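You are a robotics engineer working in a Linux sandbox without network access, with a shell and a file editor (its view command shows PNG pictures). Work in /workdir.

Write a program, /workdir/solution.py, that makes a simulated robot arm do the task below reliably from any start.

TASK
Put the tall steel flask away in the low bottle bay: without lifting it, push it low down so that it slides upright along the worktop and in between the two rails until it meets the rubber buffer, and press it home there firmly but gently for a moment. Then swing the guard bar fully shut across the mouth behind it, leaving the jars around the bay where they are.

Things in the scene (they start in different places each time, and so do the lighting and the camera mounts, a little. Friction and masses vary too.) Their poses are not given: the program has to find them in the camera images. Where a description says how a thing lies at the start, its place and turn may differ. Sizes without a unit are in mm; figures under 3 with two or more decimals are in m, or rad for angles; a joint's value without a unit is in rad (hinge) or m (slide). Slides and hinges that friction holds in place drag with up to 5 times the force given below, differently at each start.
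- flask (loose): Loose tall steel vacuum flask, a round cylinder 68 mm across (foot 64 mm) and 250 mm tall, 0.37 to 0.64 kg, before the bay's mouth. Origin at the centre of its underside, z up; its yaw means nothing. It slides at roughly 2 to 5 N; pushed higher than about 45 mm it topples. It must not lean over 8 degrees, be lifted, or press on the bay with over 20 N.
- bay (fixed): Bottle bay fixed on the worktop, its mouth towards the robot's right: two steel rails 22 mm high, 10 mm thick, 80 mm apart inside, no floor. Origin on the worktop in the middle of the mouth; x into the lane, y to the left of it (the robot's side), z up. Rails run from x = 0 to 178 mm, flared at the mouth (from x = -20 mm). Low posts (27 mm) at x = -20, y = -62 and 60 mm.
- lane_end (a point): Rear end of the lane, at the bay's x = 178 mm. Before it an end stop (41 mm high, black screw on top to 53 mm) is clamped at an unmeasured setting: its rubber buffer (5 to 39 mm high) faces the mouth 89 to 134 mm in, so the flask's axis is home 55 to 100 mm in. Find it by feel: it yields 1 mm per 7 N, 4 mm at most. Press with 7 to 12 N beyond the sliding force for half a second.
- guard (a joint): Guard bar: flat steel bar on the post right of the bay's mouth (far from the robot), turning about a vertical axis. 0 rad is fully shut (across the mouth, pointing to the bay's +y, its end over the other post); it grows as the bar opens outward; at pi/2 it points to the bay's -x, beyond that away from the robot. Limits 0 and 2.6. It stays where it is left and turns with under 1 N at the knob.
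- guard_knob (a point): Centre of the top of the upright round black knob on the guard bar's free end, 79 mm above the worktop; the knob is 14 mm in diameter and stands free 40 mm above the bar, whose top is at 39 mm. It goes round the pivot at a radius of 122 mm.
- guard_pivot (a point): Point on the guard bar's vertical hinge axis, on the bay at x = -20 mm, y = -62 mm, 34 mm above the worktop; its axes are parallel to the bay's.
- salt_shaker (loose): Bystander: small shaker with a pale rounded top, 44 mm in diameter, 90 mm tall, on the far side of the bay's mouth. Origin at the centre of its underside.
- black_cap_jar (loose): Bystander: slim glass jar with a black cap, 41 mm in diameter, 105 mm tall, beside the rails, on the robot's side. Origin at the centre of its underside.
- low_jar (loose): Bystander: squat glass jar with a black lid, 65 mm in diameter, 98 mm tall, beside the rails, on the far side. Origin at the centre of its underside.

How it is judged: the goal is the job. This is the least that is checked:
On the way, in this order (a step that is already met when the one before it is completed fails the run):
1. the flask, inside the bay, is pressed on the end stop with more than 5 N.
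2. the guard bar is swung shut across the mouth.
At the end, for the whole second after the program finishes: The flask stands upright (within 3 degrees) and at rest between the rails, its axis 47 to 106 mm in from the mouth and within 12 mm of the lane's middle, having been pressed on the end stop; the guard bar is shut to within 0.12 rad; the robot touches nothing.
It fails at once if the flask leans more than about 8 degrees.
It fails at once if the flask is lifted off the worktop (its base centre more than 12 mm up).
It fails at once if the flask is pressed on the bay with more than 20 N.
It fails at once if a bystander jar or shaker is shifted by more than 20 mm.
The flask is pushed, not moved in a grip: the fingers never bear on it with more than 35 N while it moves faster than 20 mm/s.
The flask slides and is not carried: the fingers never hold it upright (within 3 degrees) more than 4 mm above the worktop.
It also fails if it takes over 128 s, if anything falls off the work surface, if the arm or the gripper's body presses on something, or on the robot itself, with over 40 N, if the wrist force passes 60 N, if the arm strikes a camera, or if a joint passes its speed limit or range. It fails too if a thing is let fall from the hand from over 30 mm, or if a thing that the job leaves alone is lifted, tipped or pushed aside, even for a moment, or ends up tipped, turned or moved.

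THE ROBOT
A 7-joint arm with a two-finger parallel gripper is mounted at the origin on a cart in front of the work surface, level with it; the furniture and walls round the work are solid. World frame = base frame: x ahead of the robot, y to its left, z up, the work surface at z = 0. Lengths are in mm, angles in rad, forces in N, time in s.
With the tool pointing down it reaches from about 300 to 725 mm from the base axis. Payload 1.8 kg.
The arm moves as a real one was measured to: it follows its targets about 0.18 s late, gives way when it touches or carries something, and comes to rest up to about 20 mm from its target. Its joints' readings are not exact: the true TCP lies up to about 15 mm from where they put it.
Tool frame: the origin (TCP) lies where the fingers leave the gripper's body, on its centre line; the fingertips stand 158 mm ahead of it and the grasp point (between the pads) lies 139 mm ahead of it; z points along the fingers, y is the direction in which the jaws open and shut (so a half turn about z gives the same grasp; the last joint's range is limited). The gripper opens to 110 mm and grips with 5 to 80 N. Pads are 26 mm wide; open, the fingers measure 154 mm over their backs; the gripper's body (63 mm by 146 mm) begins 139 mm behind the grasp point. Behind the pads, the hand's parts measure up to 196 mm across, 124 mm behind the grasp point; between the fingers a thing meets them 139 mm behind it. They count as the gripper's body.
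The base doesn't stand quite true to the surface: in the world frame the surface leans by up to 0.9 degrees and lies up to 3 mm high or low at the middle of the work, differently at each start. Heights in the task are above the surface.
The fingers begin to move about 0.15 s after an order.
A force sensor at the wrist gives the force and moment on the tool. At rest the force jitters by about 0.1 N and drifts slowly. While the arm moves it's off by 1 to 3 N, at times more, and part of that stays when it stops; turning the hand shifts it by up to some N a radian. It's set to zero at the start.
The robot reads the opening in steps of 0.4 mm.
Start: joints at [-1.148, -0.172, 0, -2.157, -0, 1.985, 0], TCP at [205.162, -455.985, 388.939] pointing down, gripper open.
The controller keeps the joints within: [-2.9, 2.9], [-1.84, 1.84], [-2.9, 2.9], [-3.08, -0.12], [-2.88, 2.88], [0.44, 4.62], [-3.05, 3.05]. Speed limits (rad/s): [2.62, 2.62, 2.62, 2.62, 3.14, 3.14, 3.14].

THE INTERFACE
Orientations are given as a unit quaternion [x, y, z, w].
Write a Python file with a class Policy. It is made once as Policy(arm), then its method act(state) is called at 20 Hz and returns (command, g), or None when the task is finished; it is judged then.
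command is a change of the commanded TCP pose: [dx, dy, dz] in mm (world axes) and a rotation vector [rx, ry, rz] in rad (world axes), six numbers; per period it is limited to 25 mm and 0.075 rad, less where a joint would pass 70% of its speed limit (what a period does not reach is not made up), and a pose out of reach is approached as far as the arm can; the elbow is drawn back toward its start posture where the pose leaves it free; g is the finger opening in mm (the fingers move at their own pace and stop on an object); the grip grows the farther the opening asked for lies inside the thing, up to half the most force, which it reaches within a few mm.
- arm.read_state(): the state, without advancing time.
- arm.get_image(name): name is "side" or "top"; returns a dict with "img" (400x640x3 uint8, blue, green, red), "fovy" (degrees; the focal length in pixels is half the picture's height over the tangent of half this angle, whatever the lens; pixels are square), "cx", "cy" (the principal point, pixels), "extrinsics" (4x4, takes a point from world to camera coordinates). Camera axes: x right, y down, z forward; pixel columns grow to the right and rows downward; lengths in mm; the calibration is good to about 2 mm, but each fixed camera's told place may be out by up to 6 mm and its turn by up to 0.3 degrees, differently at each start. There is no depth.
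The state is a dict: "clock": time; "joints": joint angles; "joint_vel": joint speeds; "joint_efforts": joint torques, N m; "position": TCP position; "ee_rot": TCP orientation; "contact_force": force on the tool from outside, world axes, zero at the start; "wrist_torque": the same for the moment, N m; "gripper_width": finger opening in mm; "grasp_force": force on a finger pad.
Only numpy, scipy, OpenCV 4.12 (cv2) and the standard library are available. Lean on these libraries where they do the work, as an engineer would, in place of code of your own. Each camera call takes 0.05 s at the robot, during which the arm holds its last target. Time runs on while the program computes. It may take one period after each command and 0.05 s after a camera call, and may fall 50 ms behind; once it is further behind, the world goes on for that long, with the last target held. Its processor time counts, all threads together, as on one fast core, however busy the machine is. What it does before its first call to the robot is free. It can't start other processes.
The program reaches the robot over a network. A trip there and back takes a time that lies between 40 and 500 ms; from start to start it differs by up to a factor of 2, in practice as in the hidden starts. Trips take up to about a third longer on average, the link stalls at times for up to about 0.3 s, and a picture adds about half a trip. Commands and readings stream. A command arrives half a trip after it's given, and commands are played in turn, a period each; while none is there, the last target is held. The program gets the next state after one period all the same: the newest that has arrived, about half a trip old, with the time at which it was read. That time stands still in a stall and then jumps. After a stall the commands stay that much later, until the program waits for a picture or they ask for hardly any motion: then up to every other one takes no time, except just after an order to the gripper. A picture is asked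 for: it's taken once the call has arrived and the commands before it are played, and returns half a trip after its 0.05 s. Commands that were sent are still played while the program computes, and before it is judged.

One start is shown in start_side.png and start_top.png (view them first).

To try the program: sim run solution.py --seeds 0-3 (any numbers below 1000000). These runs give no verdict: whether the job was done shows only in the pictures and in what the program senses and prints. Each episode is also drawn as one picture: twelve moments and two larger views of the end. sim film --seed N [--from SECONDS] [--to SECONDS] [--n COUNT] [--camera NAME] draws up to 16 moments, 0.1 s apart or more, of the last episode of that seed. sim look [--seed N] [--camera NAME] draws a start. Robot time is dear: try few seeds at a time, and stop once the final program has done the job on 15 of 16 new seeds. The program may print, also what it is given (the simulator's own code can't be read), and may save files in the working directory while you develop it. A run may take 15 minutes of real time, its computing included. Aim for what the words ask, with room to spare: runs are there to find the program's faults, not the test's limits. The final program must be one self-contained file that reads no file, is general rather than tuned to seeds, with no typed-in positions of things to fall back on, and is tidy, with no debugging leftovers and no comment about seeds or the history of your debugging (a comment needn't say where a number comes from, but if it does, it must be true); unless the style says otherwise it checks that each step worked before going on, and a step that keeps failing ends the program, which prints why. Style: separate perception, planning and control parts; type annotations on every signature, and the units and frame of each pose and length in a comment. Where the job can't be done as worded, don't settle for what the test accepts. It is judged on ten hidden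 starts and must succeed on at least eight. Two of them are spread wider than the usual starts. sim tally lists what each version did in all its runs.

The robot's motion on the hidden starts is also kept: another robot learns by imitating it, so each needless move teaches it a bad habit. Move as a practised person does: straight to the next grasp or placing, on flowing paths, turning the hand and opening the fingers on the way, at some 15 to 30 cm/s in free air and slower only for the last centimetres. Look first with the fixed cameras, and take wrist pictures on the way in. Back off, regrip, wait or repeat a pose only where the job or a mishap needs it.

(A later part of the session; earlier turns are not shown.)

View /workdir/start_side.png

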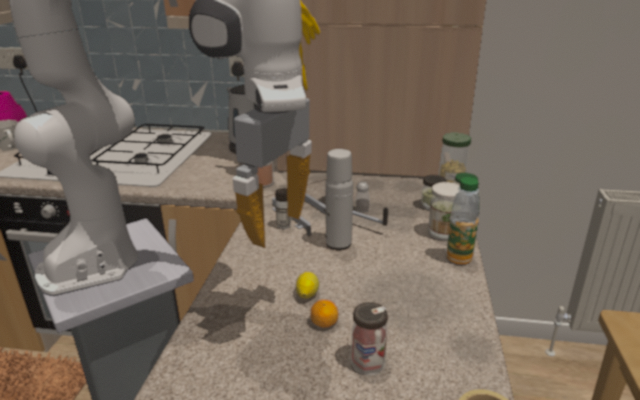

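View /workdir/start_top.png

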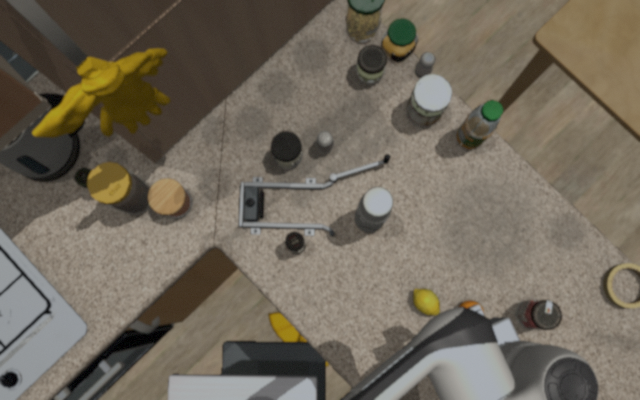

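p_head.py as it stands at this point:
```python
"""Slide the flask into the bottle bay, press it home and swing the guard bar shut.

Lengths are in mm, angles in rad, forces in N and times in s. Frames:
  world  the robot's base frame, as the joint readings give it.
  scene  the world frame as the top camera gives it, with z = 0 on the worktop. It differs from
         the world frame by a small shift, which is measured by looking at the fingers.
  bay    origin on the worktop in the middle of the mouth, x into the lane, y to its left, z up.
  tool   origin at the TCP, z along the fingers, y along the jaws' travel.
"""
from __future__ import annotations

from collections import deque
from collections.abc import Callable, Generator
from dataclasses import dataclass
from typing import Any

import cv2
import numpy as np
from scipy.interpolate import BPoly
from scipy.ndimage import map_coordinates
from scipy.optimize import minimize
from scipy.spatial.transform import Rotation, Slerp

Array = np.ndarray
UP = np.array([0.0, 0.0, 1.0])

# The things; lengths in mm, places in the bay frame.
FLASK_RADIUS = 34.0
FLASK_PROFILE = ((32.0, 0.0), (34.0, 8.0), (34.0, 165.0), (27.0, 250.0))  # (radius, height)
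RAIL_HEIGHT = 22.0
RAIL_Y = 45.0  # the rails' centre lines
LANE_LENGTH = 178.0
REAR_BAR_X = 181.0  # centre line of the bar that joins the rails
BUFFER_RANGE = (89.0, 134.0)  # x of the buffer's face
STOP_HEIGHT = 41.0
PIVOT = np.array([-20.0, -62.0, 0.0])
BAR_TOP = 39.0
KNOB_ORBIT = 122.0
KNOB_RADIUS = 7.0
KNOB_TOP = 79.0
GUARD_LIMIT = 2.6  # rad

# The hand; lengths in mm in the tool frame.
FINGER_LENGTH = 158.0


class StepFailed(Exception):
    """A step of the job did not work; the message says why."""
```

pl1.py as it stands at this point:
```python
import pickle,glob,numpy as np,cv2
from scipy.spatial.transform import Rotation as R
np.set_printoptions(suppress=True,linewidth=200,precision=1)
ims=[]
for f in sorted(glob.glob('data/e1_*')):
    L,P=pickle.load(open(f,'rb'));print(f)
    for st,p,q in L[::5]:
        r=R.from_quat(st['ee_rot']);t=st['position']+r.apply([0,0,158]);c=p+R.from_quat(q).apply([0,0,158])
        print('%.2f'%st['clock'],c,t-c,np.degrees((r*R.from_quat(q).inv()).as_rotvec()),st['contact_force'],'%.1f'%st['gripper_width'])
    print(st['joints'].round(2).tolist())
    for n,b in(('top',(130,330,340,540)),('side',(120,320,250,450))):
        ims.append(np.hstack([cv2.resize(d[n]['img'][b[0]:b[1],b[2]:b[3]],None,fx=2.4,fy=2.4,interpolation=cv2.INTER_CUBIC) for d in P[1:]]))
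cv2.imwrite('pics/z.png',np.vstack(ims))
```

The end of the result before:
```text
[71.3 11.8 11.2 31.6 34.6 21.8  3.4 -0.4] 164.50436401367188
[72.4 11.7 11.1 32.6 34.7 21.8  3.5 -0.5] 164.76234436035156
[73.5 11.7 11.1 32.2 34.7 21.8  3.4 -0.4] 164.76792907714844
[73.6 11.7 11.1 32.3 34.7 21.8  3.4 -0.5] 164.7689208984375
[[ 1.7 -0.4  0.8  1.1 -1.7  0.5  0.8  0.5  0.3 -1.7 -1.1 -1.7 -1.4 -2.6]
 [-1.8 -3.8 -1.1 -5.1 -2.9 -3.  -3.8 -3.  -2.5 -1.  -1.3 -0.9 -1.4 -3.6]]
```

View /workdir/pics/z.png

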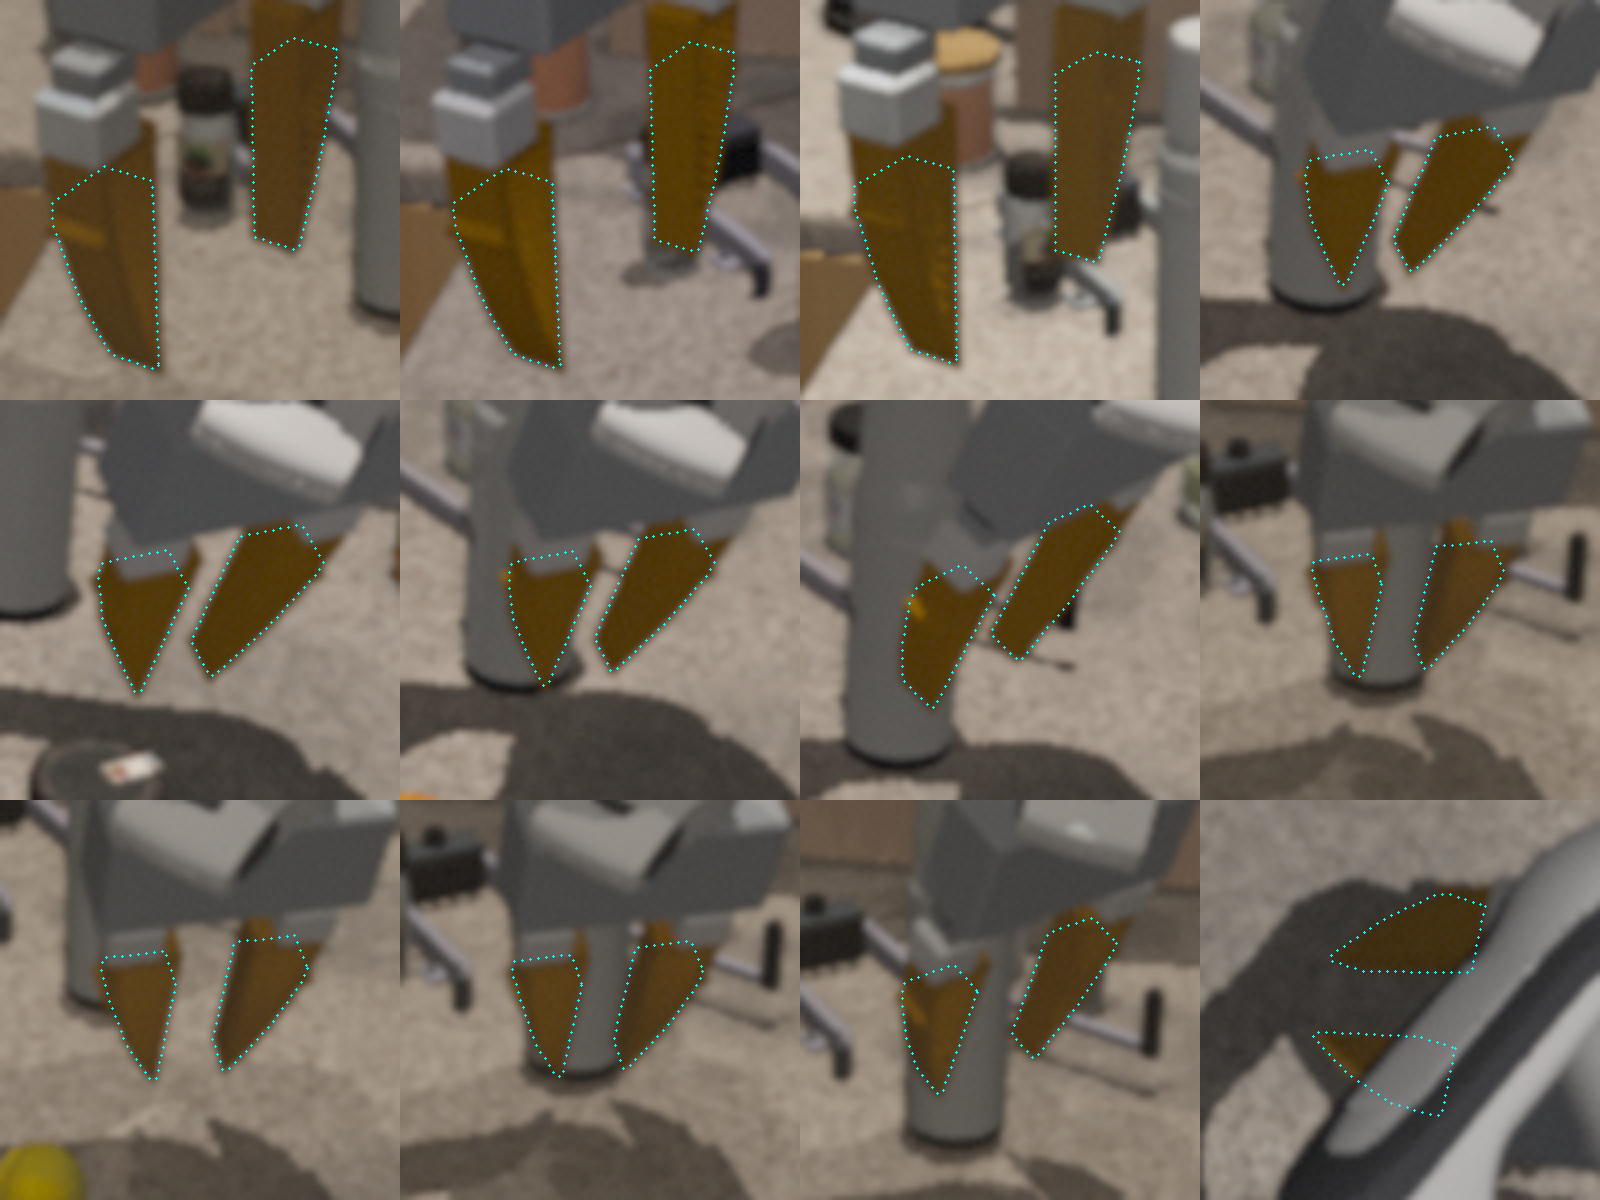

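```bash
cd /workdir; python3 - <<'E'
s=open('p_head.py').read()
s=s.replace("""FINGER_LENGTH = 158.0
""","""FINGER_LENGTH = 158.0
FINGER_HALF_WIDTH = 11.5  # along x
FINGER_PROFILE = ((80.0, 34.5), (120.0, 22.0), (158.0, 3.0))  # (z, thickness)
WRIST_TO_TIP = 348.5
""")
open('p_head.py','w').write(s)
E
cat > p_perc2.py <<'E'
def find_hand_shift(views: tuple[View, ...], state: dict[str, Any]) -> Array:
    """Where the fingers are seen (scene) less where the joint readings put them (world), mm."""
    turn = Rotation.from_quat(state["ee_rot"])
    tip = state["position"] + turn.apply(FINGER_LENGTH * UP)
    fingers = [state["position"] + turn.apply(
        [[x, side * (state["gripper_width"] / 2.0 + y), z] for z, thickness in FINGER_PROFILE
         for x in (-FINGER_HALF_WIDTH, FINGER_HALF_WIDTH) for y in (0.0, thickness)])
        for side in (-1.0, 1.0)]

    def tip_edges(view: View) -> tuple[Array, Array]:
        pixels, normals = (np.vstack(part) for part in zip(*(outline(view, f, 1.5) for f in fingers)))
        along = view.project(tip) - view.project(state["position"])
        keep = normals @ along > -0.3 * np.linalg.norm(along)  # not the cut through the fingers
        return pixels[keep], normals[keep]

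    edges = [tip_edges(view) for view in views]

    def matches(shifts: Array) -> Array:
        rows = []
        for view, (pixels, normals) in zip(views, edges):
            moved = pixels + (view.project(tip + shifts) - view.project(tip))[:, None]
            rows.append(np.tanh(edge_step(view.amber, moved, normals).clip(0.0)).mean(axis=1))
        return np.array(rows)

    span = np.arange(-24.0, 24.1, 4.0)
    shifts = grid(span, span, span)
    shift, _ = maximise(lambda s: 10.0 * matches(s[None]).sum(),
                        shifts[matches(shifts).sum(axis=0).argmax()], np.full(3, 2.0))
    DBG['hand'] = matches(shift[None]).ravel()
    if matches(shift[None]).min() < 0.1:
        raise StepFailed("the fingers are not to be seen in both cameras")
    return shift


E
cat > p_plan.py <<'E'
# ------------------------------------------------------------------------------------------------
# Planning
#
# A waypoint is (x, y, z, heading, tilt): the point midway between the fingertips (bay frame, mm),
# the direction the fingers point in, seen from above (rad from the bay's x), and their angle
# from straight down (rad). A path is an array of waypoints, one for each control period.
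# ------------------------------------------------------------------------------------------------

PERIOD = 0.05  # s
FREE_SPEED = 280.0  # mm/s
PUSH_SPEED = 80.0  # mm/s
TOUCH_SPEED = 45.0  # mm/s
SWING_SPEED = 130.0  # mm/s
ACCELERATION = 400.0  # mm/s^2
WRIST_REACH = 765.0  # mm from the base axis

PUSH_OPENING = 40.0  # mm; the two fingertips cradle the flask and so steer it
PUSH_TILT = 0.62  # rad; keeps the hand off the flask and the fingertips in the top camera's view
PUSH_HEIGHT = 20.0  # mm; the tips' leading corners then touch the flask about 27 mm up
LOOK_HEIGHT = 45.0  # mm; clear of the worktop before the hand's true place is known
LOOK_GAP = 45.0  # mm short of touching the flask
CRADLE = float(np.sqrt(FLASK_RADIUS ** 2 - (PUSH_OPENING / 2.0) ** 2)
               + FINGER_HALF_WIDTH * np.cos(PUSH_TILT))  # mm from the tips to the flask's axis

KNOB_OPENING = 50.0  # mm
KNOB_TILT = 0.45  # rad
KNOB_HEIGHT = 57.0  # mm; the fingertips' height, clear of the bar
KNOB_LEAD = 6.0  # mm that the fingertips reach past the knob's axis
OPEN_HEADING, SHUT_HEADING = -0.8, -0.15  # rad; the hand's heading with the guard open and shut


def level(heading: float | Array) -> Array:
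    """The level unit vector with a heading (rad)."""
    return np.stack([np.cos(heading), np.sin(heading), np.zeros_like(heading)], axis=-1)


def hand_pose(bay: Bay, waypoint: Array) -> tuple[Array, Rotation]:
    """A waypoint's fingertip point (scene, mm) and tool orientation (scene).

    Where the wrist would be out of reach, the hand leans towards the robot about its tips.
    """
    tip, ahead = bay.to_scene(waypoint[:3]), level(bay.yaw + waypoint[3])
    fingers = np.sin(waypoint[4]) * ahead - np.cos(waypoint[4]) * UP
    jaws = np.cross(UP, ahead)
    turn = Rotation.from_matrix(np.column_stack([np.cross(jaws, fingers), jaws, fingers]))
    wrist = (tip - WRIST_TO_TIP * fingers) * [1.0, 1.0, 0.0]
    distance = np.linalg.norm(wrist)
    lean = np.clip((distance - WRIST_REACH) / (0.8 * WRIST_TO_TIP), 0.0, 0.35)
    return tip, Rotation.from_rotvec(lean * np.cross(wrist / distance, UP)) * turn


def bezier(*controls: Array) -> Array:
    """Closely spaced points on the Bezier curve with these control points."""
    return BPoly(np.array(controls, float)[:, None], [0.0, 1.0])(np.linspace(0.0, 1.0, 100))


def paced(curve: Array, limit: float | Array, final_speed: float = 0.0) -> Array:
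    """A curve of waypoints as a path that starts from rest and keeps to a speed limit (mm/s)."""
    lengths = np.linalg.norm(np.diff(curve[:, :3], axis=0), axis=1) + 1e-6
    speed = np.broadcast_to(limit, len(curve)).copy()
    speed[0], speed[-1] = 0.0, final_speed
    along = np.append(0.0, np.cumsum(lengths))
    speed = np.sqrt((speed ** 2 + 2.0 * ACCELERATION * abs(along[:, None] - along)).min(axis=1))
    times = np.append(0.0, np.cumsum(2.0 * lengths / (speed[:-1] + speed[1:])))
    ticks = np.linspace(0.0, times[-1], int(np.ceil(times[-1] / PERIOD)) + 1)[1:]
    return np.column_stack([np.interp(ticks, times, column) for column in curve.T])


def flask_track(flask: Array, end_x: float) -> Array:
    """Rows of (x, y, heading) for the flask's axis: onto the lane's middle, then along it (bay)."""
    bend = bezier(flask[:2], [0.4 * flask[0], 0.0], [5.0, 0.0])
    track = np.vstack([bend, np.linspace(bend[-1], [end_x, 0.0], 40)[1:]])
    step = np.gradient(track, axis=0)
    return np.column_stack([track, np.arctan2(step[:, 1], step[:, 0])])


def cradle_curve(track: Array) -> Array:
    """The waypoints at which the fingertips cradle the flask along its track."""
    tips = np.column_stack([track[:, :2], np.full(len(track), PUSH_HEIGHT)])
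    return np.column_stack([tips - CRADLE * level(track[:, 2]), track[:, 2],
                            np.full(len(track), PUSH_TILT)])


def plan_approach(start: Array, first_touch: Array) -> Array:
    """Over the clutter and down behind the flask, turning the hand on the way."""
    back = np.append(-level(first_touch[3]), [0.0, 0.0])
    end = first_touch + LOOK_GAP * back
    end[2] = LOOK_HEIGHT
    above = end + 30.0 * back
    above[2] = 0.5 * (start[2] + end[2])
    across = 0.5 * (start + above)
    across[2] = start[2]
    return paced(bezier(start, across, above, end), FREE_SPEED)


def plan_push(start: Array, cradles: Array, final_speed: float) -> Array:
    """Down to pushing height, gently onto the flask and on along its track."""
    back = np.append(-level(cradles[0, 3]), [0.0, 0.0])
    gap = np.linalg.norm((start - cradles[0])[:2])
    lead_in = bezier(start, cradles[0] + 0.7 * gap * back, cradles[0] + 0.5 * gap * back, cradles[0])
    curve = np.vstack([lead_in[:-1], cradles])
    touching = np.linalg.norm(curve[:, :3] - cradles[0, :3], axis=1) < 8.0
    return paced(curve, np.where(touching, TOUCH_SPEED, PUSH_SPEED), final_speed)


def knob_waypoints(angles: Array, open_angle: float) -> Array:
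    """The waypoints at which the fingers hold the knob, for guard angles (rad)."""
    headings = np.interp(angles, [0.0, max(open_angle, 1.5)], [SHUT_HEADING, OPEN_HEADING])
    return np.column_stack([knob_place(angles, KNOB_HEIGHT) + KNOB_LEAD * level(headings),
                            headings, np.full(len(angles), KNOB_TILT)])


def plan_to_knob(start: Array, angle: float) -> Array:
    """Back out of the lane, rising, and round in one sweep until the knob is between the fingers."""
    grasp = knob_waypoints(np.array([angle]), angle)[0]
    back = np.append(-level(grasp[3]), [0.0, 0.0])
    rise = np.append(UP, [0.0, 0.0])
    out = start - [70.0, 0.0, 0.0, 0.0, 0.0]
    curve = bezier(start, out, out + 100.0 * rise, grasp + 90.0 * back + 50.0 * rise,
                   grasp + 45.0 * back + 20.0 * rise, grasp)
    near = np.linalg.norm(curve[:, :3] - grasp[:3], axis=1) < 20.0
    return paced(curve, np.where(near, PUSH_SPEED, FREE_SPEED))


def plan_swing(angle: float, overtravel: float) -> Array:
    """Round the pivot from a guard angle (rad) to shut, and on by an overtravel (mm)."""
    angles = np.linspace(angle, -overtravel / KNOB_ORBIT, 100)
    return paced(knob_waypoints(angles, angle), np.where(angles < 0.12, TOUCH_SPEED, SWING_SPEED))


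def plan_leave(start: Array) -> Array:
    """Up off the knob and back, out of the top camera's way."""
    return paced(bezier(start, start + [-15.0, 0.0, 50.0, 0.0, 0.0],
                        start + [-100.0, 0.0, 80.0, 0.0, 0.0]), FREE_SPEED)


E
cat > p_ctl.py <<'E'
# ------------------------------------------------------------------------------------------------
# Control
# ------------------------------------------------------------------------------------------------

Command = tuple[Array, float]  # TCP pose change (world; mm and rad) and finger opening (mm)
Steps = Generator[Command, None, None]

TRIM_GAIN = 0.7  # 1/s; low, because an order shows in the readings up to a second later
PRESS_FORCE = 9.5  # N beyond the sliding force
CREEP_SPEED = 12.0  # mm/s
CREEP_MARGIN = 4.0  # mm short of the buffer, where the push slows to a creep


class Hand:
    """Leads the fingertips along paths in the bay frame and reports what they feel."""

    def __init__(self, bay: Bay, state: dict[str, Any]) -> None:
        self.bay = bay
        self.state = state
        self.position = np.array(state["position"], float)  # commanded TCP; world, mm
        self.turn = Rotation.from_quat(state["ee_rot"])  # commanded orientation; world
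        self.opening = float(state["gripper_width"])  # commanded, mm
        self.shift = np.zeros(3)  # scene less world, mm
        self.trim = np.zeros(3)  # added to the path against sag and joint friction; bay, mm
        jaws = bay.axes @ self.turn.apply([0.0, 1.0, 0.0])
        self.waypoint = np.append(self.tip, [np.arctan2(-jaws[0], jaws[1]), 0.0])
        self.recent = deque([self.tip], maxlen=30)  # the latest tip targets; bay, mm

    @property
    def tip(self) -> Array:
        """The measured point midway between the fingertips; bay frame, mm."""
        fingers = Rotation.from_quat(self.state["ee_rot"]).apply(FINGER_LENGTH * UP)
        return self.bay.from_scene(self.state["position"] + fingers + self.shift)

    @property
    def push(self) -> Array:
        """The force that the hand exerts; bay axes, N."""
        return -self.bay.axes @ self.state["contact_force"]

    def calibrate(self, shift: Array) -> None:
        """Take on a new scene-less-world shift (mm), at rest, without moving the arm."""
        target = self.waypoint[:3] + self.trim + self.bay.axes @ (shift - self.shift)
        self.shift = shift
        self.waypoint = np.append(self.tip, self.waypoint[3:])
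        self.trim = target - self.tip
        self.recent.append(self.tip)

    def step(self, waypoint: Array) -> Command:
        """The command that takes the arm's target to a waypoint."""
        self.waypoint = np.array(waypoint)
        self.recent.append(self.waypoint[:3])
        tip, turn = hand_pose(self.bay, self.waypoint)
        position = tip + self.trim @ self.bay.axes - self.shift - turn.apply(FINGER_LENGTH * UP)
        change = np.append(position - self.position, (turn * self.turn.inv()).as_rotvec())
        change /= max(1.0, np.linalg.norm(change[:3]) / 20.0, np.linalg.norm(change[3:]) / 0.06)
        self.position = self.position + change[:3]
        self.turn = Rotation.from_rotvec(change[3:]) * self.turn
        return change, self.opening

    def steer(self) -> None:
        """Trim away the fingertips' distance from the path; lag along it does not count."""
        points = np.array(self.recent)
        legs = np.diff(points, axis=0)
        squares = (legs ** 2).sum(axis=1) + 1e-9
        share = ((self.tip - points[:-1]) * legs).sum(axis=1) / squares
        errors = points[:-1] + share.clip(0.0, 1.0)[:, None] * legs - self.tip
        error = errors[np.linalg.norm(errors, axis=1).argmin()]
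        self.trim = np.clip(self.trim + TRIM_GAIN * PERIOD * error, -25.0, 25.0)

    def follow(self, path: Array) -> Steps:
        """Run along a path."""
        for waypoint in path:
            yield self.step(waypoint)

    def hold(self, seconds: float) -> Steps:
        """Keep the present target."""
        for _ in range(round(seconds / PERIOD)):
            yield self.step(self.waypoint)


class Policy:
    """The job, step by step."""

    def __init__(self, arm: Any) -> None:
        self.arm = arm
        self.hand: Hand | None = None
        self.steps: Steps | None = None

    def act(self, state: dict[str, Any]) -> Command | None:
        if self.steps is None:
            self.steps = self.job(state)
        elif self.hand is not None:
            self.hand.state = state
        try:
            return next(self.steps, None)
        except StepFailed as failure:
            print(f"Stopped: {failure}.")
            return None

    def look(self, camera: str) -> View:
        return View(self.arm.get_image(camera))

    def job(self, state: dict[str, Any]) -> Steps:
        top, side = self.look("top"), self.look("side")
        bay = find_bay(top)
        flask = find_flask(top, bay, (-280.0, -40.0), 120.0)
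        angle = find_guard(top, bay)
        home = find_buffer(top, bay) - FLASK_RADIUS
        side_shift = align_side_camera(side, flask, bay.to_scene(knob_place(angle, 0.0)))
        hand = self.hand = Hand(bay, state)
        cradles = cradle_curve(flask_track(bay.from_scene(flask), home - CREEP_MARGIN))
        hand.opening = PUSH_OPENING
        DBG['ph'] = 'appr'
        yield from hand.follow(plan_approach(hand.waypoint, cradles[0]))
        yield from hand.hold(0.3)
        side, top = self.look("side"), self.look("top")
        side.shift = side_shift
        hand.state = self.arm.read_state()
        hand.calibrate(find_hand_shift((top, side), hand.state))
        print(DBG, bay, bay.from_scene(flask), angle, home, hand.shift, hand.trim)
        DBG['ph'] = 'push'
        forces = []
        for waypoint in plan_push(hand.waypoint, cradles, CREEP_SPEED):
            hand.steer()
            forces.append(hand.push[0])
            yield hand.step(waypoint)
        sliding = np.median(forces[-15:])
        print('sliding', sliding, 'expect tip', home - CRADLE)
        DBG['ph'] = 'press'
        for _ in range(120):
            extra = hand.push[0] - sliding
            speed = np.clip(0.6 * (PRESS_FORCE - extra), -10, 10)
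            yield hand.step(hand.waypoint + [speed * PERIOD, 0, 0, 0, 0])
        DBG['ph'] = 'toknob'
        hand.trim[:2] = 0
        for waypoint in plan_to_knob(hand.waypoint, angle):
            if waypoint[0] < -40:
                hand.opening = KNOB_OPENING
            yield hand.step(waypoint)
        yield from hand.hold(0.15)
        DBG['ph'] = 'grip'
        hand.opening = 12.0
        yield from hand.hold(1.2)
        DBG['ph'] = 'swing'
        yield from hand.follow(plan_swing(angle, 10.0))
        yield from hand.hold(1.2)
        DBG['ph'] = 'leave'
        hand.opening = 32.0
        yield from hand.hold(0.4)
        yield from hand.follow(plan_leave(hand.waypoint))
        yield from hand.hold(0.2)
        top = self.look("top")
        print(find_guard(top, bay), bay.from_scene(find_flask(top, bay, (20.0, 140.0), 20.0)), DBG)
E
cat > dev_tail.py <<'E'

import pickle, time
DBG={}
np.set_printoptions(suppress=True,linewidth=200,precision=2)
_P=Policy
class _Arm:
    def __init__(s,a): s.a=a; s.pics=[]
    def read_state(s): return s.a.read_state()
    def get_image(s,n):
        d=s.a.get_image(n); s.pics.append((n,d,s.a.read_state())); return d
class Policy(_P):
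    def __init__(s,arm):
        super().__init__(_Arm(arm)); s.log=[]
    def act(s,st):
        c=super().act(st); h=s.hand
        if h is not None:
            s.log.append(dict(t=st['clock'],ph=s.phase(),wp=h.waypoint.copy(),tip=h.tip,trim=h.trim.copy(),F=h.push,w=st['gripper_width'],gf=st['grasp_force'],st=st,cp=h.position.copy(),cq=h.turn.as_quat()))
        if c is None:
            n='/workdir/data/r_%d.pkl'%int(time.time()*1000); pickle.dump((s.log,s.arm.pics,None if h is None else (h.bay.origin,h.bay.yaw,h.shift)),open(n,'wb')); print(n)
        return c
    def phase(s):
        g=s.steps; n=[]
        while g is not None and getattr(g,'gi_frame',None): n.append(g.gi_code.co_name); g=g.gi_yieldfrom
        return DBG.get('ph') or '/'.join(n[1:])
E
cat > show.py <<'E'
import pickle,glob,sys,numpy as np
np.set_printoptions(suppress=True,linewidth=200,formatter={'float':lambda x:'%6.1f'%x})
L,P,B=pickle.load(open(sorted(glob.glob('data/r_*'))[int(sys.argv[1])],'rb'))
for l in L[::int(sys.argv[2])]:
    if len(sys.argv)>3 and not any(k in l['ph'] for k in sys.argv[3:]): continue
    print('%5.2f'%l['t'],l['ph'][:14],l['wp'][:3],l['tip'],l['trim'],l['F'],'%.1f %.0f'%(l['w'],l['gf']))
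E
cat p_head.py p_perc.py p_perc2.py p_plan.py p_ctl.py dev_tail.py > t2.py; sim run t2.py --seeds 4; python3 show.py -1 4
```

```text
seed 4: ran (25.56 s, 0.08 s of it while the program computed)
  peaks (forces smoothed over 0.04 s; joint_speed as a share of its limit): {'wrist_N': 6.72, 'joint_speed': 0.3}
  printed:
    {'bay': 0.644547700881958, 'flask': 0.9652326107025146, 'guard': (np.float32(0.79810774), np.float32(1.1633391)), 'side': 1.2119696140289307, 'ph': 'appr', 'hand': array([0.65, 0.4 ], dtype=float32)} Bay(origin=array([ 531.02, -110.06,    0.  ]), yaw=1.4211013767868015) [-107.8    17.34    0.  ] 2.029999999999999 84.0 [-2.12 10.04  1.04] [ 1.15 -5.97  1.7 ]
    sliding 0.256141695130373 expect tip 47.14494357864582
    -5.551115123125783e-17 [89.22 -0.18  0.  ] {'bay': 0.644547700881958, 'flask': 0.7159907221794128, 'guard': (np.float32(0.74184173), np.float32(1.2926278)), 'side': 1.2119696140289307, 'ph': 'leave', 'hand': array([0.65, 0.4 ], dtype=float32)}
    /workdir/data/r_1799213671674.pkl
seed 4 drawn, picture: /workdir/pics/film_15_4.png
1 run
 0.00 appr [-389.2  269.9  226.0] [-390.0  271.0  226.0] [   0.0    0.0    0.0] [   0.0    0.0    0.0] 110.4 0
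 1.38 appr [-382.7  261.5  225.8] [-390.0  271.0  226.0] [   0.0    0.0    0.0] [  -0.1    0.0    0.0] 110.4 0
 1.66 appr [-366.3  240.4  223.8] [-390.0  271.0  226.0] [   0.0    0.0    0.0] [  -0.0   -0.0   -0.0] 110.4 0
 1.86 appr [-340.8  207.6  216.8] [-389.8  270.7  226.0] [   0.0    0.0    0.0] [  -0.2    0.1   -0.0] 87.7 0
 2.03 appr [-308.7  167.0  201.4] [-386.8  266.3  225.2] [   0.0    0.0    0.0] [   0.4   -0.5   -0.5] 42.3 0
 2.26 appr [-277.3  128.2  178.9] [-369.4  249.6  222.3] [   0.0    0.0    0.0] [   0.3   -0.5    0.6] 40.1 0
 2.36 appr [-247.4   93.0  149.5] [-359.5  237.8  221.1] [   0.0    0.0    0.0] [   0.1    0.8    0.1] 40.1 0
 2.61 appr [-220.0   63.6  113.6] [-329.1  201.0  212.7] [   0.0    0.0    0.0] [   0.3   -0.7   -1.2] 40.1 0
 2.83 appr [-201.0   46.6   80.1] [-294.1  153.6  191.5] [   0.0    0.0    0.0] [  -1.3    1.0   -0.4] 40.1 0
 3.04 appr [-190.8   39.9   56.2] [-260.7  116.4  162.7] [   0.0    0.0    0.0] [  -0.4    0.3    1.7] 40.1 0
 3.18 appr [-187.2   38.6   46.1] [-239.4   94.7  141.8] [   0.0    0.0    0.0] [  -1.2    0.7   -0.7] 40.1 0
 3.45 appr [-186.9   38.5   45.0] [-211.1   57.8   95.3] [   0.0    0.0    0.0] [  -1.0    1.6    0.6] 40.1 0
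 3.63 push [-178.3   47.7   43.8] [-178.4   48.0   44.3] [   1.1   -6.0    1.7] [  -1.4   -0.6    0.3] 40.1 0
 5.17 push [-174.8   42.3   34.5] [-178.4   48.0   44.3] [   1.1   -6.0    1.7] [  -1.5   -0.6    0.3] 40.1 0
 5.45 push [-166.4   34.7   23.6] [-178.4   48.0   44.3] [   1.1   -6.0    1.7] [  -1.4   -0.7    0.4] 40.1 0
 5.67 push [-152.7   29.4   20.1] [-178.4   47.6   44.3] [   1.1   -6.0    1.7] [  -1.2   -0.8    0.2] 40.1 0
 5.83 push [-143.8   27.0   20.0] [-177.5   44.7   42.2] [   1.1   -5.8    1.6] [  -0.8   -1.0   -0.2] 40.1 0
 6.01 push [-135.0   24.2   20.0] [-171.7   38.3   32.6] [   1.0   -5.6    1.4] [  -0.5   -0.6    0.6] 40.1 0
 6.27 push [-120.2   19.7   20.0] [-154.7   29.1   20.8] [   0.9   -5.4    1.2] [  -1.3   -0.7    1.0] 40.1 0
 6.46 push [-104.8   15.4   20.0] [-146.0   25.1   19.4] [   1.0   -5.2    1.2] [  -1.2   -0.9    0.9] 40.1 0
 6.67 push [ -89.4   11.3   20.0] [-140.6   23.5   18.4] [   1.1   -4.9    1.4] [   0.1   -1.3    0.1] 40.1 0
 6.87 push [ -73.9    7.7   20.0] [-130.9   19.5   18.3] [   1.2   -4.5    1.7] [   0.1   -1.2    0.8] 40.1 1
 7.07 push [ -58.3    4.4   20.0] [-114.0   13.4   18.4] [   1.4   -4.0    1.9] [   0.5   -1.1    0.5] 40.1 1
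 7.25 push [ -42.6    1.6   20.0] [ -98.6    8.9   18.6] [   1.5   -3.4    2.1] [  -0.3   -0.7    1.2] 40.1 0
 7.45 push [ -26.8    0.0   20.0] [ -84.1    5.1   19.4] [   1.7   -2.7    2.2] [  -0.0   -1.1    1.3] 40.1 1
 7.66 push [ -10.8    0.0   20.0] [ -67.1    1.2   20.2] [   1.8   -2.0    2.2] [  -0.9   -0.4    1.0] 40.1 1
 7.84 push [   5.1    0.0   20.0] [ -51.9   -0.4   20.1] [   1.9   -1.5    2.2] [   0.1   -0.3    0.9] 40.1 1
 8.06 push [  21.0    0.0   20.0] [ -34.4   -1.4   19.7] [   2.0   -1.2    2.2] [   0.4   -0.1    0.4] 40.1 1
 8.18 push [  36.9    0.0   20.0] [ -25.2   -2.8   20.1] [   2.0   -0.9    2.2] [   0.8   -0.3    1.2] 40.1 1
 8.47 press [  43.4    0.0   20.0] [  -5.3   -2.9   18.6] [   2.0   -0.5    2.3] [   0.4   -1.2   -0.5] 40.1 1
 8.66 press [  44.5    0.0   20.0] [   9.3   -3.3   17.6] [   2.0   -0.5    2.3] [   1.0    0.1   -0.6] 40.1 1
 8.87 press [  45.6    0.0   20.0] [  26.6   -3.4   17.7] [   2.0   -0.5    2.3] [   0.5   -0.4   -0.2] 40.1 1
 9.03 press [  46.8    0.0   20.0] [  38.5   -2.7   17.7] [   2.0   -0.5    2.3] [  -0.2   -0.2    0.0] 40.1 1
 9.22 press [  48.0    0.0   20.0] [  43.3   -1.8   17.9] [   2.0   -0.5    2.3] [  -0.1   -0.1   -0.1] 40.1 1
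 9.43 press [  49.1    0.0   20.0] [  43.5   -1.8   17.9] [   2.0   -0.5    2.3] [   0.4   -0.6    0.1] 40.1 1
 9.67 press [  50.2    0.0   20.0] [  44.7   -1.6   17.9] [   2.0   -0.5    2.3] [   0.5   -0.0   -0.2] 40.1 1
 9.87 press [  51.3    0.0   20.0] [  46.1   -1.6   17.9] [   2.0   -0.5    2.3] [   0.8   -0.3    0.1] 40.1 1
10.06 press [  52.4    0.0   20.0] [  47.4   -1.5   17.9] [   2.0   -0.5    2.3] [   0.5   -0.5    0.3] 40.1 1
10.24 press [  53.5    0.0   20.0] [  48.3   -1.5   17.9] [   2.0   -0.5    2.3] [   0.2   -0.4    0.2] 40.1 1
10.47 press [  54.6    0.0   20.0] [  49.5   -1.5   17.9] [   2.0   -0.5    2.3] [   0.7   -0.7    0.1] 40.1 1
10.67 press [  55.7    0.0   20.0] [  50.6   -1.4   17.9] [   2.0   -0.5    2.3] [   0.6   -0.6    0.0] 40.1 1
10.86 press [  56.8    0.0   20.0] [  51.6   -1.4   17.9] [   2.0   -0.5    2.3] [   0.5   -0.6    0.2] 40.1 1
11.03 press [  57.9    0.0   20.0] [  52.6   -1.4   17.9] [   2.0   -0.5    2.3] [   0.3   -0.4   -0.1] 40.1 1
11.26 press [  59.0    0.0   20.0] [  53.8   -1.4   17.9] [   2.0   -0.5    2.3] [   0.6   -0.7   -0.2] 40.1 1
11.45 press [  60.1    0.0   20.0] [  53.8   -1.5   17.9] [   2.0   -0.5    2.3] [   0.7   -0.7   -0.1] 40.1 1
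11.67 press [  61.2    0.0   20.0] [  54.0   -1.5   17.9] [   2.0   -0.5    2.3] [   1.1   -0.6   -0.1] 40.1 1
11.87 press [  62.2    0.0   20.0] [  54.2   -1.5   17.9] [   2.0   -0.5    2.3] [   1.6   -0.6   -0.3] 40.1 1
12.01 press [  63.1    0.0   20.0] [  54.3   -1.5   18.0] [   2.0   -0.5    2.3] [   1.9   -0.6   -0.4] 40.1 1
12.20 press [  64.0    0.0   20.0] [  54.4   -1.6   18.0] [   2.0   -0.5    2.3] [   2.0   -0.6   -0.4] 40.1 1
12.46 press [  64.9    0.0   20.0] [  54.6   -1.6   18.0] [   2.0   -0.5    2.3] [   2.5   -0.6   -0.6] 40.1 2
12.62 press [  65.8    0.0   20.0] [  54.7   -1.6   18.0] [   2.0   -0.5    2.3] [   2.6   -0.8   -0.7] 40.1 2
12.84 press [  66.6    0.0   20.0] [  54.9   -1.7   18.0] [   2.0   -0.5    2.3] [   3.1   -0.8   -0.8] 40.1 2
13.05 press [  67.4    0.0   20.0] [  55.0   -1.7   18.0] [   2.0   -0.5    2.3] [   3.4   -1.0   -1.0] 40.1 2
13.27 press [  68.2    0.0   20.0] [  55.1   -1.7   18.0] [   2.0   -0.5    2.3] [   3.6   -1.0   -1.2] 40.1 2
13.47 press [  68.9    0.0   20.0] [  55.2   -1.7   18.0] [   2.0   -0.5    2.3] [   3.9   -1.0   -1.2] 40.1 2
13.64 press [  69.6    0.0   20.0] [  55.3   -1.7   18.0] [   2.0   -0.5    2.3] [   3.9   -1.1   -1.2] 40.1 2
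13.84 press [  70.2    0.0   20.0] [  55.4   -1.8   18.1] [   2.0   -0.5    2.3] [   4.3   -0.9   -1.2] 40.1 2
14.03 press [  70.9    0.0   20.0] [  55.5   -1.8   18.1] [   2.0   -0.5    2.3] [   4.6   -1.1   -1.4] 40.1 3
14.18 press [  71.5    0.0   20.0] [  55.5   -1.8   18.1] [   2.0   -0.5    2.3] [   4.6   -0.9   -1.3] 40.1 3
14.47 toknob [  70.6   -0.0   20.0] [  55.6   -1.8   18.1] [   0.0    0.0    2.3] [   5.0   -1.1   -1.6] 40.1 3
14.67 toknob [  59.5   -0.0   21.3] [  55.8   -1.8   18.1] [   0.0    0.0    2.3] [   5.1   -1.1   -1.5] 40.1 3
14.88 toknob [  34.1   -1.0   32.3] [  55.8   -1.9   18.1] [   0.0    0.0    2.3] [   5.4   -1.2   -1.4] 40.1 3
15.05 toknob [  -2.4   -6.7   56.0] [  55.7   -1.9   18.1] [   0.0    0.0    2.3] [   5.0   -1.0   -1.4] 40.1 3
15.27 toknob [ -50.3  -21.0   79.5] [  54.3   -1.9   17.9] [   0.0    0.0    2.3] [   0.8   -0.7   -0.7] 40.1 1
15.46 toknob [-100.1  -43.2   90.5] [  45.9   -1.6   17.4] [   0.0    0.0    2.3] [  -2.0   -1.2    0.5] 40.1 0
15.64 toknob [-137.4  -72.4   85.6] [  22.0   -4.7   28.0] [   0.0    0.0    2.3] [  -1.2   -0.2    0.9] 40.1 0
15.82 toknob [-141.4  -99.3   70.8] [ -20.6  -15.2   51.3] [   0.0    0.0    2.3] [  -0.9   -0.8    1.7] 40.1 0
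15.98 toknob [-132.6 -112.5   62.1] [ -60.1  -23.8   73.5] [   0.0    0.0    2.3] [  -0.0   -1.4    0.5] 48.4 0
16.27 toknob [-125.9 -119.6   57.5] [-123.7  -52.0   91.1] [   0.0    0.0    2.3] [  -1.0   -1.3   -0.4] 49.9 0
16.46 toknob [-125.2 -120.4   57.0] [-139.8  -75.3   86.0] [   0.0    0.0    2.3] [  -1.7   -0.9   -0.6] 49.9 0
16.66 grip [-125.2 -120.4   57.0] [-131.3  -95.3   70.1] [   0.0    0.0    2.3] [  -2.9    0.5    0.7] 49.9 0
16.84 grip [-125.2 -120.4   57.0] [-122.5 -106.0   59.7] [   0.0    0.0    2.3] [  -3.6   -0.9    0.4] 49.9 0
16.98 grip [-125.2 -120.4   57.0] [-120.0 -109.9   57.0] [   0.0    0.0    2.3] [  -3.0   -0.3    0.4] 49.9 0
17.24 grip [-125.2 -120.4   57.0] [-126.3 -114.9   58.0] [   0.0    0.0    2.3] [   1.0    3.5    1.7] 22.7 2
17.44 grip [-125.2 -120.4   57.0] [-130.7 -117.2   57.5] [   0.0    0.0    2.3] [  -0.7    0.6    0.2] 12.1 4
17.66 grip [-125.2 -120.4   57.0] [-130.7 -117.1   57.7] [   0.0    0.0    2.3] [  -0.6    2.3    1.7] 12.1 5
17.87 swing [-128.4 -113.1   57.0] [-130.7 -117.1   57.7] [   0.0    0.0    2.3] [  -0.6    2.1    1.7] 12.1 5
18.06 swing [-134.8  -91.4   57.0] [-130.7 -117.1   57.7] [   0.0    0.0    2.3] [  -0.6    2.1    1.6] 12.1 5
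18.24 swing [-137.2  -65.8   57.0] [-130.7 -117.1   57.7] [   0.0    0.0    2.3] [  -0.6    2.1    1.6] 12.1 5
18.47 swing [-134.4  -40.1   57.0] [-131.2 -116.8   57.7] [   0.0    0.0    2.3] [  -2.6    1.6    1.6] 12.1 4
18.65 swing [-126.3  -15.6   57.0] [-132.9 -113.7   57.1] [   0.0    0.0    2.3] [  -4.2    1.3   -1.5] 12.1 4
18.87 swing [-113.5    6.8   57.0] [-139.8  -95.3   56.5] [   0.0    0.0    2.3] [  -3.3    1.5   -2.0] 12.1 4
19.04 swing [ -96.4   26.1   57.0] [-144.3  -73.5   56.5] [   0.0    0.0    2.3] [  -1.9    1.0   -1.6] 12.1 4
19.24 swing [ -75.7   41.5   57.0] [-144.9  -49.1   56.3] [   0.0    0.0    2.3] [   0.2    0.2   -1.7] 12.1 4
19.38 swing [ -52.3   52.4   57.0] [-141.9  -32.1   56.1] [   0.0    0.0    2.3] [   1.1    0.3   -1.6] 12.1 4
19.67 swing [ -31.4   57.6   57.0] [-124.2    0.9   55.8] [   0.0    0.0    2.3] [   2.6   -1.2   -2.8] 12.1 5
19.85 swing [ -21.6   58.8   57.0] [-106.3   20.3   55.6] [   0.0    0.0    2.3] [   3.6   -2.8   -1.7] 12.1 5
20.07 swing [ -12.7   59.1   57.0] [ -79.6   38.4   55.3] [   0.0    0.0    2.3] [   2.1   -2.7   -2.8] 12.1 5
20.23 swing [  -5.2   58.8   57.0] [ -56.7   47.7   55.1] [   0.0    0.0    2.3] [   0.1   -3.1   -2.4] 12.1 5
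20.45 swing [  -4.1   58.7   57.0] [ -34.5   52.7   54.9] [   0.0    0.0    2.3] [   0.2   -2.4   -2.0] 12.1 5
20.66 swing [  -4.1   58.7   57.0] [ -24.8   53.7   54.8] [   0.0    0.0    2.3] [   0.4   -3.1   -2.2] 12.1 5
20.85 swing [  -4.1   58.7   57.0] [ -17.3   54.1   54.8] [   0.0    0.0    2.3] [   1.1   -1.8   -1.3] 12.1 5
21.04 swing [  -4.1   58.7   57.0] [ -13.1   54.1   54.9] [   0.0    0.0    2.3] [   1.6   -1.8    0.2] 12.1 5
21.24 swing [  -4.1   58.7   57.0] [ -13.2   54.2   54.8] [   0.0    0.0    2.3] [   1.3   -0.7   -0.9] 12.1 5
21.46 swing [  -4.1   58.7   57.0] [ -13.2   54.2   54.8] [   0.0    0.0    2.3] [   1.3   -0.6   -0.7] 12.1 5
21.66 leave [  -4.1   58.7   57.0] [ -13.2   54.2   54.8] [   0.0    0.0    2.3] [   1.0   -0.6   -0.9] 12.1 5
21.87 leave [  -4.1   58.7   57.0] [ -13.2   54.2   54.8] [   0.0    0.0    2.3] [   0.9   -0.5   -1.0] 12.1 5
22.05 leave [  -5.4   58.7   60.9] [ -13.3   54.2   54.8] [   0.0    0.0    2.3] [   0.8   -0.4   -1.2] 12.1 5
22.27 leave [ -13.6   58.7   77.4] [ -12.2   54.6   54.5] [   0.0    0.0    2.3] [  -1.2   -0.5    0.6] 27.6 0
22.46 leave [ -36.1   58.7  101.6] [  -8.5   55.6   53.6] [   0.0    0.0    2.3] [  -1.9   -0.7    0.3] 31.8 0
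22.64 leave [ -69.6   58.7  122.6] [  -8.5   55.8   53.4] [   0.0    0.0    2.3] [  -1.5   -0.6    0.4] 32.1 0
22.82 leave [ -93.3   58.7  133.0] [ -11.2   55.8   56.2] [   0.0    0.0    2.3] [  -1.6   -1.1    0.6] 32.1 0
23.02 leave [-103.2   58.7  136.7] [ -19.5   56.7   74.3] [   0.0    0.0    2.3] [  -2.7   -0.6    0.5] 32.1 0
23.23 leave [-104.1   58.7  137.0] [ -44.6   56.0  102.5] [   0.0    0.0    2.3] [  -2.9   -0.5   -0.5] 32.1 0
```

View /workdir/pics/film_15_4.png

```bash
cd /workdir; cat > vh.py <<'E'
DBG={}
exec(compile(open('p_head.py').read()+open('p_perc.py').read()+open('p_perc2.py').read(),'x','exec'))
import glob,pickle,sys
rows=[]
for fn in sorted(glob.glob('data/r_*'))[int(sys.argv[1]):]:
    L,P,B=pickle.load(open(fn,'rb'))
    top,side=View(P[0][1]),View(P[1][1]);b=find_bay(top);f=find_flask(top,b,(-280,-40),120);g=find_guard(top,b)
    ss=align_side_camera(side,f,b.to_scene(knob_place(g,0)));st=P[3][2];R=Rotation.from_quat(st['ee_rot'])
    F=[st['position']+B[2]+R.apply([[x,s*(st['gripper_width']/2+y),z] for z,t in FINGER_PROFILE for x in(-11.5,11.5) for y in(0,t)]) for s in(1,-1)]
    ims=[]
    for n,c,_ in P[2:4]:
        v=View(c);v.shift=ss if n=='side' else np.zeros(2)
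        px=np.vstack([outline(v,a,3) [0] for a in F]);m=np.rint(px.mean(0)).astype(int)-50
        im=cv2.resize(c['img'][m[1]:m[1]+100,m[0]:m[0]+100],None,fx=4,fy=4,interpolation=cv2.INTER_CUBIC)
        for a in px: cv2.circle(im,tuple(np.rint((a-m)*4+1.5).astype(int).tolist()),1,(255,255,0),-1)
        ims.append(im)
    ims.append(cv2.resize(P[-1][1]['img'][100:300,230:480],None,fx=2,fy=2,interpolation=cv2.INTER_CUBIC))
    rows.append(np.hstack(ims))
im=np.vstack(rows)
if len(rows)>4 and len(rows)%2==0: im=cv2.resize(np.hstack(np.split(im,2)),None,fx=.75,fy=.75,interpolation=cv2.INTER_AREA)
cv2.imwrite('pics/z.png',im)
E
python3 vh.py -1
```

View /workdir/pics/z.png

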